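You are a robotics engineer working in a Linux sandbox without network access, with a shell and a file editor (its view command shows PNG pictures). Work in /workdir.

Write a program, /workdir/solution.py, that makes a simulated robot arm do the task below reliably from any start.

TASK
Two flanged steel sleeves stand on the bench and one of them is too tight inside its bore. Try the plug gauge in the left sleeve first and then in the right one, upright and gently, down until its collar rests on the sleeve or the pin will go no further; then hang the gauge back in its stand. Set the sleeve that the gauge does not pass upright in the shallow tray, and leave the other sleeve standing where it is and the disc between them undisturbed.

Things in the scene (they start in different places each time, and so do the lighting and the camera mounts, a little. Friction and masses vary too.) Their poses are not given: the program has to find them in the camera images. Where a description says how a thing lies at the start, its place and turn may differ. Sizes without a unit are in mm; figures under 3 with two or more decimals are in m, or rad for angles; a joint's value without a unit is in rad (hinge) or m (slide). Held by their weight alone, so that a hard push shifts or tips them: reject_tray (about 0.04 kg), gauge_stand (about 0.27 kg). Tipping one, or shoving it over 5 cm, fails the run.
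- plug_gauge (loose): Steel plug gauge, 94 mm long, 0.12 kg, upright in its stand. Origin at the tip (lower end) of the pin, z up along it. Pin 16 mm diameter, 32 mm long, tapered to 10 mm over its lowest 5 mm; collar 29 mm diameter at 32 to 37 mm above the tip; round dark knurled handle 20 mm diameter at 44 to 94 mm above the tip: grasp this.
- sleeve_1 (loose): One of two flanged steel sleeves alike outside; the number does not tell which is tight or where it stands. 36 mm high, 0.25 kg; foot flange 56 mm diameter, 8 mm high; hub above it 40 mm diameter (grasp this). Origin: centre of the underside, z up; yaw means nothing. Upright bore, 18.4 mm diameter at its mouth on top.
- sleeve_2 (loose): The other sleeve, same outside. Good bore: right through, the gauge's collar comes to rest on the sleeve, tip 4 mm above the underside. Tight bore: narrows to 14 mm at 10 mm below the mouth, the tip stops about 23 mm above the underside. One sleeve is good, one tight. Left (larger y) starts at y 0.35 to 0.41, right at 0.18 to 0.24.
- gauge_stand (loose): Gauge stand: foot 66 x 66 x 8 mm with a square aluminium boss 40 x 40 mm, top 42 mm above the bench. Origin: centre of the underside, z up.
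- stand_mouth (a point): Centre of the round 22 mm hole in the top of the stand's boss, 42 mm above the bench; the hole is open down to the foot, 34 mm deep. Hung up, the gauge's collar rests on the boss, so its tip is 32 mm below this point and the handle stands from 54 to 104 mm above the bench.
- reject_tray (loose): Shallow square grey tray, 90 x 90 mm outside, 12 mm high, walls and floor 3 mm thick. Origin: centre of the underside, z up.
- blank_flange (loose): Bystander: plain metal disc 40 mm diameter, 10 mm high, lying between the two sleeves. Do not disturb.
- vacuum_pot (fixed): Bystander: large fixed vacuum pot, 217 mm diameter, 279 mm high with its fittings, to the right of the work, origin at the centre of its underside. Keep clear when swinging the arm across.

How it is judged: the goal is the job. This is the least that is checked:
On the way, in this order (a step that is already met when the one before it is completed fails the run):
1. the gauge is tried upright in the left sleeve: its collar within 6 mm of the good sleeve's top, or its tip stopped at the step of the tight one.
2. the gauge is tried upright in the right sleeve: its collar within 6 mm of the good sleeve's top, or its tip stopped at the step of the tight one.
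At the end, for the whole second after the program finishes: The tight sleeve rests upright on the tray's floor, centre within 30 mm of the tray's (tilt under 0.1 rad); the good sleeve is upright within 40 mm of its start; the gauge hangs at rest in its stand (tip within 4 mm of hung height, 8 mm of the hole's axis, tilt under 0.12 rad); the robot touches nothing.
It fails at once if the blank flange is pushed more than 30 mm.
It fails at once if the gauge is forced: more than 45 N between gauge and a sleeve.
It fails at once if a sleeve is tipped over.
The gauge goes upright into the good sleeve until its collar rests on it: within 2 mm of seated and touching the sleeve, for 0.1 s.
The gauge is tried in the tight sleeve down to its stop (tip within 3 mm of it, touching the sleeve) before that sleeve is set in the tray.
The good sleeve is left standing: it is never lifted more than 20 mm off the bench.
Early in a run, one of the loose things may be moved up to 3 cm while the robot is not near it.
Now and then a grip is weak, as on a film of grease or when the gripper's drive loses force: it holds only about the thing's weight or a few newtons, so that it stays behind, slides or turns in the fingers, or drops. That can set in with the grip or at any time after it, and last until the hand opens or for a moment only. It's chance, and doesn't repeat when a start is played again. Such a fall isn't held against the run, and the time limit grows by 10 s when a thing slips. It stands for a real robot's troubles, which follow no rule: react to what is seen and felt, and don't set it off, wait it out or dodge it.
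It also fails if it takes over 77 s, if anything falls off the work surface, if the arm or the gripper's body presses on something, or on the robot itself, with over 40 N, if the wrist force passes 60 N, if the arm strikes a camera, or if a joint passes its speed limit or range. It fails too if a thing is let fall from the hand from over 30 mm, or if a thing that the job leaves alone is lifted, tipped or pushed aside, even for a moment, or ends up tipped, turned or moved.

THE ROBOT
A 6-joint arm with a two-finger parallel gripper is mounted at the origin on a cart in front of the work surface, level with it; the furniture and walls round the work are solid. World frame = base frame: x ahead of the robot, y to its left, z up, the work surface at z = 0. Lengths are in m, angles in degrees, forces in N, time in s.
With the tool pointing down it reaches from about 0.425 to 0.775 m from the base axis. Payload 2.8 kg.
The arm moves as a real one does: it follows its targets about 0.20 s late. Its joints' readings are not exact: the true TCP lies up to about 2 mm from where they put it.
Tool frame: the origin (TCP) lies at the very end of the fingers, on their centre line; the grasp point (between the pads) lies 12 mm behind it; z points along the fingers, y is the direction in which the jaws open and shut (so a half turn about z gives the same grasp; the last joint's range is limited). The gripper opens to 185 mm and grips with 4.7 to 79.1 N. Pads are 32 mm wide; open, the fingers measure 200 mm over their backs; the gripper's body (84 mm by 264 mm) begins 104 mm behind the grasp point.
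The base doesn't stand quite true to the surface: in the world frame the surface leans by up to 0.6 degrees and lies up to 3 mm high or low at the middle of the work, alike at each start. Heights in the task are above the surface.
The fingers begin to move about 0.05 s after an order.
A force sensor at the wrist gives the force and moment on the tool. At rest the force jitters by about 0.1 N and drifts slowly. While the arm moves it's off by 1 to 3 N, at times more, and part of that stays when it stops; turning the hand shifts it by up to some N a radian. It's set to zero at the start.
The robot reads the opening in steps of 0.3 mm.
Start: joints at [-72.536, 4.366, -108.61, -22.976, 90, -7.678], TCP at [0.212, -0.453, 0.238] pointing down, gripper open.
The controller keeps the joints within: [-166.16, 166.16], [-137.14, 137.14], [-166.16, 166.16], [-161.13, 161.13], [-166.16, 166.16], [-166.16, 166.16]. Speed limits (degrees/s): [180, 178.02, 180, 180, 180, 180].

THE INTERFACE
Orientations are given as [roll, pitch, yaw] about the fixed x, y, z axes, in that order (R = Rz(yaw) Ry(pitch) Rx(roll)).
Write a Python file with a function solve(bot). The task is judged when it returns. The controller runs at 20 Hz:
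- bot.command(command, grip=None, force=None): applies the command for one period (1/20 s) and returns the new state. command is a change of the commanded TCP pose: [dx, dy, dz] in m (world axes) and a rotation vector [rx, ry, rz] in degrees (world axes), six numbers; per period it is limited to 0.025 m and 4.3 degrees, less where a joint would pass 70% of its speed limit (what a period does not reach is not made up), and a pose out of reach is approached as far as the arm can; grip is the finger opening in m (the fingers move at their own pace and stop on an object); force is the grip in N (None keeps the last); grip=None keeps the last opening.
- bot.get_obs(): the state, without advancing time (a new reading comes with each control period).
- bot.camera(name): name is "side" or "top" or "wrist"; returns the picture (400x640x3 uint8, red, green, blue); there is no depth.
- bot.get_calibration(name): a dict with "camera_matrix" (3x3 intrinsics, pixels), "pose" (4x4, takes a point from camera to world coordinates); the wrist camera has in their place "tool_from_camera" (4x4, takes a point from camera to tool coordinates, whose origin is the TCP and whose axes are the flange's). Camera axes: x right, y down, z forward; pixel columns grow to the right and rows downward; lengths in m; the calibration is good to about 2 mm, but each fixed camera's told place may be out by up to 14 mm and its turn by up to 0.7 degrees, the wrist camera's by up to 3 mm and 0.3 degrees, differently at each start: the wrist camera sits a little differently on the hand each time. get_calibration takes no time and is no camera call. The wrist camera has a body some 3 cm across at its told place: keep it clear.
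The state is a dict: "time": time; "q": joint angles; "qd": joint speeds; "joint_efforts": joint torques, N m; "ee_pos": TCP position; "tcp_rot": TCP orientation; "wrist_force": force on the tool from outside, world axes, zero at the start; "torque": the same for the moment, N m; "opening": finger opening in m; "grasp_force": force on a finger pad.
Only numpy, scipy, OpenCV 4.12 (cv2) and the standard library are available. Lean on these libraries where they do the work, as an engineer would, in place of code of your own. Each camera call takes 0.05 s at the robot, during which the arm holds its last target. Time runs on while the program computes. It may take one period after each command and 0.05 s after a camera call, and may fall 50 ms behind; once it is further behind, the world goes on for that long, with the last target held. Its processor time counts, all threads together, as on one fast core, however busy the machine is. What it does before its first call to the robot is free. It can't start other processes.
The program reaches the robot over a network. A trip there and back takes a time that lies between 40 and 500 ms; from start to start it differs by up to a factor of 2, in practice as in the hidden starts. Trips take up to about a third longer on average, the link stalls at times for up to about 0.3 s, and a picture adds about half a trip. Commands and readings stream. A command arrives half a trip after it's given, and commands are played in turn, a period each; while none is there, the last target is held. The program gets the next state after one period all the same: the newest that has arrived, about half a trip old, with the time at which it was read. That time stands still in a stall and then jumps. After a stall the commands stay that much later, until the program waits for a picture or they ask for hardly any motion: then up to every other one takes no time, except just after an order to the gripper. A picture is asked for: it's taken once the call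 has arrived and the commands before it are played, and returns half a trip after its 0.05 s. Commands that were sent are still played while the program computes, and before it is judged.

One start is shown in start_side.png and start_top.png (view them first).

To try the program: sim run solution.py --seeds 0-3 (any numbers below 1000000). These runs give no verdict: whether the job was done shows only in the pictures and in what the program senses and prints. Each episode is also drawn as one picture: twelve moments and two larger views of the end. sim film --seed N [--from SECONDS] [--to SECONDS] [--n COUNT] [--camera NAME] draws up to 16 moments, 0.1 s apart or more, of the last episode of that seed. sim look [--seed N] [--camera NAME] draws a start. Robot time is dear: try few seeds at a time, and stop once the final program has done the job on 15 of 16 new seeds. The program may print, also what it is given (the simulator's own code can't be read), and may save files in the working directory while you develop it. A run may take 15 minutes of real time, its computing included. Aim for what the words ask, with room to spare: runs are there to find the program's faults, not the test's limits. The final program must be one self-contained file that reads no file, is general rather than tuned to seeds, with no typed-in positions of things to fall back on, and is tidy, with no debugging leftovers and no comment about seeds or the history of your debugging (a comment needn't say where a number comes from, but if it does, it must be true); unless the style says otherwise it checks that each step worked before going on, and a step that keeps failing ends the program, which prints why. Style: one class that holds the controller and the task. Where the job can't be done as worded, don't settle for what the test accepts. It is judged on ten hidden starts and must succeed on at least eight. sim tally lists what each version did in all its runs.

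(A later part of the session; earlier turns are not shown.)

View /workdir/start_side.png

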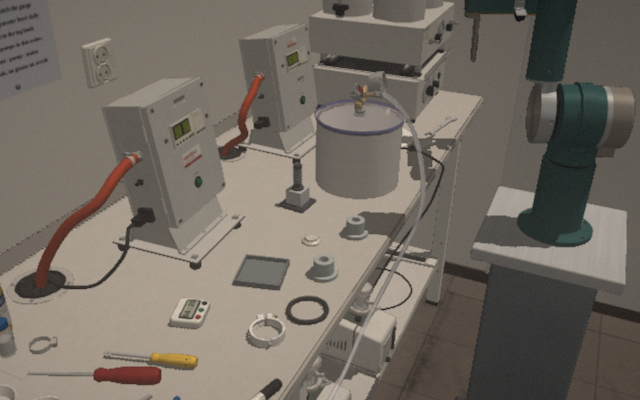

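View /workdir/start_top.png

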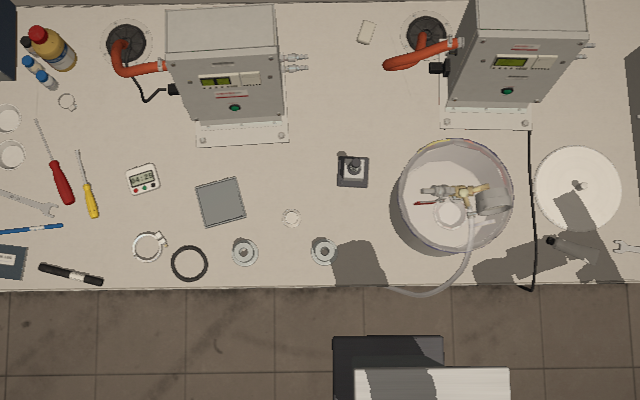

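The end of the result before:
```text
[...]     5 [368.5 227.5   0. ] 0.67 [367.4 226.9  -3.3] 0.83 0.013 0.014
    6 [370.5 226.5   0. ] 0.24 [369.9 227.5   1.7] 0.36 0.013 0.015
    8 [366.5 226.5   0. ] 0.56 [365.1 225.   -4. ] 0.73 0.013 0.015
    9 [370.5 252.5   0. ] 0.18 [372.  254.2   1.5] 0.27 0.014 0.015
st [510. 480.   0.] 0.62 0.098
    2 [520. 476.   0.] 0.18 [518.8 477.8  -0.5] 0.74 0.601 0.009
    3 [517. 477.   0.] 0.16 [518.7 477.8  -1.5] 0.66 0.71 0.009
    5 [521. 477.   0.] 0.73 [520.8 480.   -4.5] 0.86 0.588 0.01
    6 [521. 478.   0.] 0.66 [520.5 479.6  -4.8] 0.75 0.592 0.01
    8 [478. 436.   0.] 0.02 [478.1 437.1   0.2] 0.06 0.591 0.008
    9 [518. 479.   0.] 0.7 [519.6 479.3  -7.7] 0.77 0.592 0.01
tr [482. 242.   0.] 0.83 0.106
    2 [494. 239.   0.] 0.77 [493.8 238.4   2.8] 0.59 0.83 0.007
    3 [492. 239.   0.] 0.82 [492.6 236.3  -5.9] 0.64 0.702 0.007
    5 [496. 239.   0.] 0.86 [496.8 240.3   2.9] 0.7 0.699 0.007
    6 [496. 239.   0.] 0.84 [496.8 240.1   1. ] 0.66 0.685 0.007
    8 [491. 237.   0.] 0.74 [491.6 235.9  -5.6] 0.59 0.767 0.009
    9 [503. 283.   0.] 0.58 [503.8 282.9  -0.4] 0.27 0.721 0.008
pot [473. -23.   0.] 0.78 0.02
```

```bash
cd /workdir; cat >> t.py <<'E'
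print('orange',tri(0,(440,43),1,(266,83)),tri(0,(378,65),1,(246,135)))
# hose: match along epipolar lines
top=[(464,215),(464,245),(456,268),(440,284),(420,291),(400,289),(385,284)]
side=np.array([(388,90),(405,102),(422,122),(437,150),(445,185),(446,220),(441,255),(430,290),(412,330),(385,385)],float)
side=np.vstack([np.linspace(a,b,20) for a,b in zip(side,side[1:])])
for a in top:
    r=[]
    for b in side:
        X=tri(0,a,1,b);u=P(0)@np.r_[X,1];r.append((np.hypot(*(u[:2]/u[2]-a)),X))
    print(min(r,key=lambda x:x[0]))
E
python3 t.py | tail -8
cat > body.py <<'E'
    def locate(self, view, part, guess, reach=45 * MM):
        pose, score = self.search(view, part, guess, reach, 1.5 * MM)
        pose, q = self.refine(view, part, pose, [5 * MM, 5 * MM, self.zs, 0, 0, 0.1])
        print('locate',pose[:3,3]*1e3,round(score,2),round(q,2))
        return pose
    def __init__(self, bot):
        self.bot=bot; self.state=bot.get_obs(); self.position=self.state['ee_pos'].copy()
        self.rotation=Rotation.from_euler('xyz',self.state['tcp_rot'],degrees=True)
        self.cal={n:bot.get_calibration(n) for n in ['top','side','wrist']}; self.S=[]; self.L=[]
    def tool(self):
        return self.pose(self.state['ee_pos'],Rotation.from_euler('xyz',self.state['tcp_rot'],degrees=True))
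    def look(self,n='wrist'):
        im=self.bot.camera(n); self.state=self.bot.get_obs(); self.S.append((n,im,self.state))
        c=self.cal[n]
        return self.make_view(im,c['camera_matrix'],c['pose'] if n!='wrist' else self.tool()@c['tool_from_camera'])
    def step(self,p=None,r=None,grip=None,force=None):
        p=self.position if p is None else p; r=self.rotation if r is None else r
        self.state=self.bot.command(np.r_[p-self.position,(r*self.rotation.inv()).as_rotvec(degrees=True)],grip,force)
        self.position,self.rotation=np.array(p),r; self.L.append((self.position,self.state))
    def wait(self,n):
        for i in range(n): self.step()
    def move(self,p,yaw=None,polar=False):
        a,r0=self.position,self.rotation; p=np.array(p,float)
        w=np.zeros(3) if yaw is None else (Rotation.from_euler('xyz',[180,0,yaw],degrees=True)*r0.inv()).as_rotvec()
        d=np.linalg.norm(p-a)*(1.15 if polar else 1)
        n=int(20*max(1.5*d/.45,np.sqrt(6*d/1.2),1.5*np.degrees(np.linalg.norm(w))/80))+1
        for i in range(1,n+1):
            s=i/n; s=s*s*(3-2*s); q=a+(p-a)*s
            if polar:
                r=np.hypot(*a[:2])*(1-s)+np.hypot(*p[:2])*s; t=np.arctan2(a[1],a[0])*(1-s)+np.arctan2(p[1],p[0])*s
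                q[:2]=r*np.cos(t),r*np.sin(t)
            self.step(q,Rotation.from_rotvec(w*s)*r0)
    def down(self,z,v=.01):
        f0=np.mean([l[1]['wrist_force'] for l in self.L[-4:]],0); tr=[]
        while self.position[2]>z:
            self.step(self.position-UP*v/20); f=self.state['wrist_force']-f0
            tr.append((self.position[2]*1e3,self.state['ee_pos'][2]*1e3,*f))
            if f[2]>3: break
        for i in range(12):
            self.step(); f=self.state['wrist_force']-f0
            tr.append((self.position[2]*1e3,self.state['ee_pos'][2]*1e3,*f))
        print(np.array(tr)[-20:].T)
    def run(self):
        t=self.look('top'); self.zs=.005
        st,_=self.search(t,LOADED_STAND,np.array([.53,.33,0]),[.17,.22],.002); st=st[:3,3]
        tr,_=self.search(t,TRAY,np.array([.53,.33,0]),[.17,.22],.002); tr=tr[:3,3]
        sl=[]; last=st
        for k in range(2):
            cv2.circle(t.clear,tuple(int(x) for x in self.project(t,last+UP*.03)),24 if k==0 else 14,0,-1)
            p,_=self.search(t,SLEEVE,np.array([.47,.3,0]),[.16,.16],.0015); last=p[:3,3]; sl.append(last)
        sl.sort(key=lambda p:-p[1]); print(st,tr,sl)
        def Y(p): return 0 if p[1]>.29 else 50 if p[0]>.5 else -40
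        def X(p): return np.array([np.cos(np.radians(Y(p))),np.sin(np.radians(Y(p))),0])
        self.step(grip=.06,force=15)
        self.move(np.r_[self.position[:2],.33])
        self.move(np.r_[st[:2]/np.hypot(*st[:2])*.5,.33],Y(st),True)
        self.move(st+UP*.135-X(st)*.03); self.wait(10)
        st=self.locate(self.look(),LOADED_STAND,st)[:3,3]; zb=st[2]; self.zs=0
        self.move(st+UP*.12); self.move(st+UP*.068); self.wait(8); self.look()
        self.step(grip=0)
        for i in range(20):
            self.step(); print((round(self.state['opening']*1e3,1),round(self.state['grasp_force'],1)),end='')
        print(); self.look()
        self.move(st+UP*.12); self.wait(6); self.look()
        for i,s in enumerate(sl):
            s[2]=zb
            self.move(s+UP*.12-X(s)*.02,Y(s)); self.wait(10); print(self.position-self.state['ee_pos'])
            s=sl[i]=self.locate(self.look(),SLEEVE,s)[:3,3]
            self.move(s+UP*.101); self.wait(10); self.locate(self.look(),SLEEVE,s,.005)
            self.down(zb+.055); self.look(); self.look('side'); print('tip',(self.state['ee_pos'][2]-zb-.058)*1e3)
            s[2]=self.state['ee_pos'][2]
            self.move(np.r_[self.position[:2],zb+.12])
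        self.move(st+UP*.12-X(st)*.02,Y(st)); self.wait(10)
        st=self.locate(self.look(),STAND,st)[:3,3]
        self.move(st+UP*.108); self.wait(8); self.down(zb+.06); self.look()
        self.step(grip=.06); self.wait(10); self.move(st+UP*.135); self.wait(5); self.look()
        s=max(sl,key=lambda p:p[2]); s[2]=zb
        self.move(s+UP*.135,Y(s)); self.move(s+UP*.06); self.wait(10)
        s=self.locate(self.look(),SLEEVE,s)[:3,3]
        self.move(s+UP*.017); self.wait(6); self.step(grip=0,force=40); self.wait(15); self.look()
        self.move(s+UP*.04); self.wait(8); self.look()
        self.move(s+UP*.14); tr[2]=zb
        self.move(tr+UP*.14-X(tr)*.05,Y(tr)); self.wait(8)
        tr=self.locate(self.look(),TRAY,tr)[:3,3]
        self.move(tr+UP*.14);self.move(tr+UP*.035); self.wait(8); self.look(); self.down(zb+.01)
        self.step(grip=.06); self.wait(10); self.move(tr+UP*.1); self.wait(6); self.look()
EDGE_NOISE=0.015;PIXEL_ERROR=1.0
def solve(bot):
    import pickle,time
    np.set_printoptions(precision=1,suppress=True,linewidth=200)
    v=V(bot)
    try: v.run()
    finally: pickle.dump((v.cal,v.S,v.L),open('d/p2_%d.pkl'%int(time.time()*10),'wb'))
E
cat head.py vis.py body.py > p2.py; sim run p2.py --seeds 3-4
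```

```text
orange [ 0.771  -0.0183  0.2192] [0.7724 0.0902 0.1165]
(np.float64(0.005979383251463949), array([ 0.4366, -0.045 ,  0.2152]))
(np.float64(0.07717031466177428), array([ 0.3859, -0.0523,  0.1689]))
(np.float64(0.10716399130155918), array([ 0.3776, -0.1802, -0.4893]))
(np.float64(0.055781193881253174), array([ 0.3168, -0.0202,  0.0794]))
(np.float64(0.035368987920650574), array([0.3039, 0.0224, 0.0897]))
(np.float64(0.04856501526971424), array([ 0.3177,  0.0095, -0.3021]))
(np.float64(0.015600395019462627), array([ 0.3336,  0.0412, -0.3603]))
seed 3: ran (50.14 s, 0.84 s of it while the program computed)
  peaks (forces smoothed over 0.04 s; joint_speed as a share of its limit): {'wrist_N': 25.15, 'joint_speed': 0.51}
  printed:
    [0.6 0.2 0. ] [0.5 0.4 0. ] [array([0.4, 0.4, 0. ]), array([0.4, 0.2, 0. ])]
    locate [550.7 245.8  -3.4] 0.72 0.8
    (59.9, 0.0)(57.1, 0.0)(49.6, 0.0)(49.6, 0.0)(32.1, 0.0)(21.2, 0.0)(19.3, 15.0)(19.3, 15.0)(19.3, 15.0)(19.3, 15.0)(19.3, 15.0)(19.3, 15.0)(19.3, 15.0)(19.3, 15.0)(19.3, 15.0)(19.3, 15.0)(19.3, 15.0)(19.3, 15.0)(19.3, 15.0)(19.3, 15.0)
    [-0.  0. -0.]
    locate [365.3 405.5  -3.4] 0.6 0.66
    locate [365.3 405.3  -3.4] 0.25 0.49
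    [[55.6 55.1 54.6 54.1 53.6 53.1 52.6 52.1 52.1 52.1 52.1 52.1 52.1 52.1 52.1 52.1 52.1 52.1 52.1 52.1]
     [61.  60.6 60.  59.5 59.  58.5 58.  57.8 57.8 57.8 57.8 57.7 57.7 57.7 57.7 57.6 57.6 57.6 57.6 57.6]
     [-0.1 -0.5 -0.2 -0.2 -0.1 -0.2 -0.3 -0.7 -1.3 -2.  -2.4 -2.9 -3.1 -3.3 -3.6 -3.8 -4.  -4.1 -4.1 -4. ]
     [-0.2 -0.1 -0.  -0.1 -0.   0.1 -0.1 -0.7 -1.5 -1.9 -1.7 -1.9 -2.4 -2.9 -2.9 -3.3 -3.2 -3.4 -3.6 -3.6]
     [ 0.4  0.4  0.4  0.2  0.2  0.3  0.2  5.3  8.1 10.4 12.8 15.3 17.8 20.5 22.2 24.3 25.1 25.6 25.6 25.8]]
    tip 2.9894430693044245
    [-0. -0. -0.]
    locate [357.6 236.   -3.4] 0.34 0.42
    locate [355.7 237.1  -3.4] 0.25 0.39
    [[76.6 76.1 75.6 75.1 74.6 74.1 73.6 73.1 73.1 73.1 73.1 73.1 73.1 73.1 73.1 73.1 73.1 73.1 73.1 73.1]
     [80.  79.5 79.  78.5 78.1 77.5 77.  76.8 76.5 76.4 76.2 76.1 76.1 76.1 76.  76.  76.  76.1 76.  76. ]
     [-0.5 -0.5 -0.3 -0.7 -0.8 -0.6 -0.7 -1.3 -1.7 -2.2 -2.8 -3.1 -3.4 -3.5 -3.5 -3.4 -3.6 -3.5 -3.6 -3.5]
     [ 0.2 -0.  -0.1  0.3  0.3  0.1  0.1 -0.1 -0.8 -1.3 -1.6 -1.6 -1.8 -1.6 -1.9 -1.9 -1.8 -1.7 -1.8 -1.6]
     [ 0.1  0.4  0.3  0.6  0.6  0.7  1.7  3.8  8.  10.4 13.4 15.6 16.5 17.1 17.3 17.5 17.5 17.4 17.6 17.5]]
    tip 21.41651835579344
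    locate [548.  245.5  -3.4] 0.81 0.68
    [[65.1 64.6 64.1 63.6 63.1 62.6 62.1 61.6 61.6 61.6 61.6 61.6 61.6 61.6 61.6 61.6 61.6 61.6 61.6 61.6]
     [68.6 68.1 67.6 67.2 66.5 66.1 65.6 65.6 65.5 65.5 65.5 65.5 65.4 65.4 65.5 65.4 65.4 65.4 65.4 65.4]
     [ 0.1  0.1  0.2  0.  -0.   0.2 -0.5 -0.6 -1.1 -1.5 -2.  -2.2 -2.3 -2.1 -2.4 -2.2 -2.4 -2.2 -2.5 -2.6]
     [ 0.1  0.2  0.   0.1  0.2 -0.1 -0.3 -0.1 -0.2 -0.4 -0.5 -0.5 -0.5 -0.7 -0.7 -0.7 -0.6 -0.6 -0.7 -0.8]
     [ 0.1 -0.2  0.1  0.1  0.2  0.4  1.6  4.6  7.2  9.6 11.3 12.9 13.6 13.7 13.8 14.  14.1 14.1 14.2 14.3]]
    locate [353.8 235.3  -3.4] 0.57 0.69
    locate [504.1 440.4  -3.4] 0.8 0.59
    [[17.1 16.6 16.1 15.6 15.1 14.6 14.1 13.6 13.6 13.6 13.6 13.6 13.6 13.6 13.6 13.6 13.6 13.6 13.6 13.6]
     [20.5 20.  19.5 19.  18.5 18.  17.5 17.3 17.3 17.3 17.3 17.3 17.2 17.3 17.2 17.2 17.2 17.2 17.2 17.3]
     [-0.4 -0.1 -0.  -0.1  0.1 -0.2 -0.1 -0.6 -0.9 -1.3 -1.7 -2.  -2.  -2.  -2.1 -2.1 -1.9 -2.  -2.  -2.1]
     [ 0.4 -0.1  0.2  0.1 -0.1  0.3  0.3 -0.4 -0.6 -0.9 -1.2 -1.5 -1.6 -1.5 -1.4 -1.6 -1.6 -1.6 -1.7 -1.9]
     [ 0.1  0.3  0.3  0.6  0.4  0.4  0.5  5.5  7.7 10.  12.7 14.2 15.  15.5 15.7 15.6 15.7 15.8 15.7 16. ]]
seed 4: ran (47.31 s, 0.87 s of it while the program computed)
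  peaks (forces smoothed over 0.04 s; joint_speed as a share of its limit): {'wrist_N': 19.73, 'joint_speed': 0.39}
  printed:
    [0.5 0.5 0. ] [0.5 0.2 0. ] [array([0.5, 0.4, 0. ]), array([0.4, 0.2, 0. ])]
    locate [521.7 480.6  -7. ] 0.74 0.88
    (59.9, 0.0)(57.7, 0.0)(51.2, 0.0)(42.7, 0.0)(33.4, 0.0)(24.3, 0.0)(19.7, 15.0)(19.7, 15.0)(19.7, 15.0)(19.7, 15.0)(19.7, 15.0)(19.7, 15.0)(19.7, 15.0)(19.7, 15.0)(19.7, 15.0)(19.7, 15.0)(19.7, 15.0)(19.7, 15.0)(19.7, 15.0)(19.7, 15.0)
    [-0. -0. -0.]
    locate [480.3 401.   -7. ] 0.68 0.79
    locate [481.8 400.5  -7. ] 0.36 0.45
    [[69.5 69.  68.5 68.  67.5 67.  66.5 66.  66.  66.  66.  66.  66.  66.  66.  66.  66.  66.  66.  66. ]
     [73.3 72.6 72.  71.6 71.  70.4 69.9 69.4 68.9 68.4 67.9 67.5 67.1 66.9 66.9 66.9 66.8 66.8 66.8 66.8]
     [-0.2 -0.1 -0.   0.2 -0.1  0.2  0.2 -0.  -0.2 -0.1  0.  -0.  -0.  -0.1 -0.1 -0.1 -0.  -0.1 -0.1 -0. ]
     [-1.5 -1.1 -1.3 -1.2 -1.2 -1.1 -1.3 -1.2 -1.  -1.3 -1.3 -1.  -1.2 -1.2 -1.2 -1.2 -1.3 -1.2 -1.2 -1.3]
     [ 2.8  2.8  2.7  2.8  2.8  2.7  3.   3.2  3.1  2.7  2.8  3.   2.7  2.9  2.9  3.   3.1  2.9  2.9  3. ]]
    tip 15.810272351522055
    [-0. -0. -0.]
    locate [367.  227.3  -7. ] 0.63 0.71
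    locate [366.  227.3  -7. ] 0.32 0.4
    [[80.5 80.  79.5 79.  78.5 78.  77.5 77.  77.  77.  77.  77.  77.  77.  77.  77.  77.  77.  77.  77. ]
     [83.9 83.4 82.8 82.4 82.  81.6 81.2 80.7 80.5 80.3 80.2 80.1 80.1 80.  80.  80.  79.9 79.9 79.9 79.9]
     [-0.2 -0.1 -0.1 -0.6 -0.5 -0.8 -0.5 -2.  -3.8 -3.6 -4.7 -5.  -5.3 -5.5 -5.5 -5.5 -5.5 -5.5 -5.5 -5.5]
     [ 0.1  0.2  0.1  0.1 -0.   0.1 -0.   0.  -0.6 -0.4 -0.7 -0.7 -1.  -1.  -0.9 -1.1 -1.1 -0.9 -1.1 -1.1]
     [-0.1 -0.   0.   1.4  2.7  2.8  2.7  7.3 11.6 13.1 16.4 17.6 19.1 19.7 19.8 20.1 20.1 20.  20.2 20.2]]
    tip 28.946900924657328
    locate [521.  480.3  -7. ] 0.86 0.92
    [[56.5 56.  55.5 55.  54.5 54.  53.5 53.  53.  53.  53.  53.  53.  53.  53.  53.  53.  53.  53.  53. ]
     [60.5 59.9 59.4 58.9 58.4 57.9 57.5 56.9 56.4 56.3 56.2 56.1 56.  56.  55.9 55.9 55.9 55.9 55.9 55.9]
     [-0.4 -0.7 -0.7 -1.  -0.7 -0.5 -0.8 -0.7 -0.7 -1.  -1.6 -2.1 -2.1 -2.  -2.  -1.9 -1.9 -1.8 -1.6 -1.8]
     [-0.3 -0.3 -0.1 -0.1 -0.1 -0.2  0.1  0.2  0.1 -0.9 -1.2 -1.9 -1.7 -1.8 -1.9 -1.9 -2.  -2.  -1.8 -1.9]
     [ 0.7  0.6  0.5  0.5  0.5  0.4  0.5  0.2  0.7  3.8  5.6  7.9  8.8  9.3  9.4  9.7  9.5  9.4  9.5  9.4]]
    locate [367.9 227.3  -7. ] 0.61 0.71
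    locate [496.5 235.4  -7. ] 0.86 0.62
    [[15.  14.5 14.  13.5 13.  12.5 12.  11.5 11.5 11.5 11.5 11.5 11.5 11.5 11.5 11.5 11.5 11.5 11.5 11.5]
     [18.3 17.8 17.3 16.8 16.3 15.9 15.3 14.8 14.8 14.8 14.8 14.8 14.8 14.8 14.8 14.8 14.8 14.8 14.8 14.8]
     [ 0.2  0.1  0.   0.1  0.2  0.4  0.  -2.7 -1.1 -2.2 -2.8 -3.3 -3.7 -3.6 -3.8 -3.6 -3.7 -3.7 -4.2 -4.3]
     [-0.4 -0.4 -0.4 -0.3 -0.4 -0.5 -0.2 -1.1 -0.7 -1.1 -1.4 -1.7 -1.7 -1.7 -1.8 -1.6 -1.8 -1.8 -1.7 -1.8]
     [ 0.6  1.   1.   0.8  1.   1.1  1.1  6.5  8.5 11.8 15.8 17.5 19.  19.5 19.8 19.6 19.8 20.  20.2 20.3]]
seed 3 drawn, picture: /workdir/pics/film_6_3.png
seed 4 drawn, picture: /workdir/pics/film_6_4.png
2 run
```

```bash
cd /workdir; python3 -c "
import cv2,numpy as np,pickle,glob
for k,f in enumerate(sorted(glob.glob('d/p2_*'))):
  cal,S,L=pickle.load(open(f,'rb'))
  I=[cv2.resize(s[1][130:360,190:410,::-1],None,fx=1.8,fy=1.8,interpolation=cv2.INTER_CUBIC) for s in S if s[0]=='wrist']
  print(len(I)); I+=[I[0]*0]*5
  cv2.imwrite('d/m%d.png'%k,np.vstack([np.hstack(I[i:i+5]) for i in (0,5,10,15)]))"
```

View /workdir/d/m0.png

View /workdir/d/m1.png

```text
19
19
```

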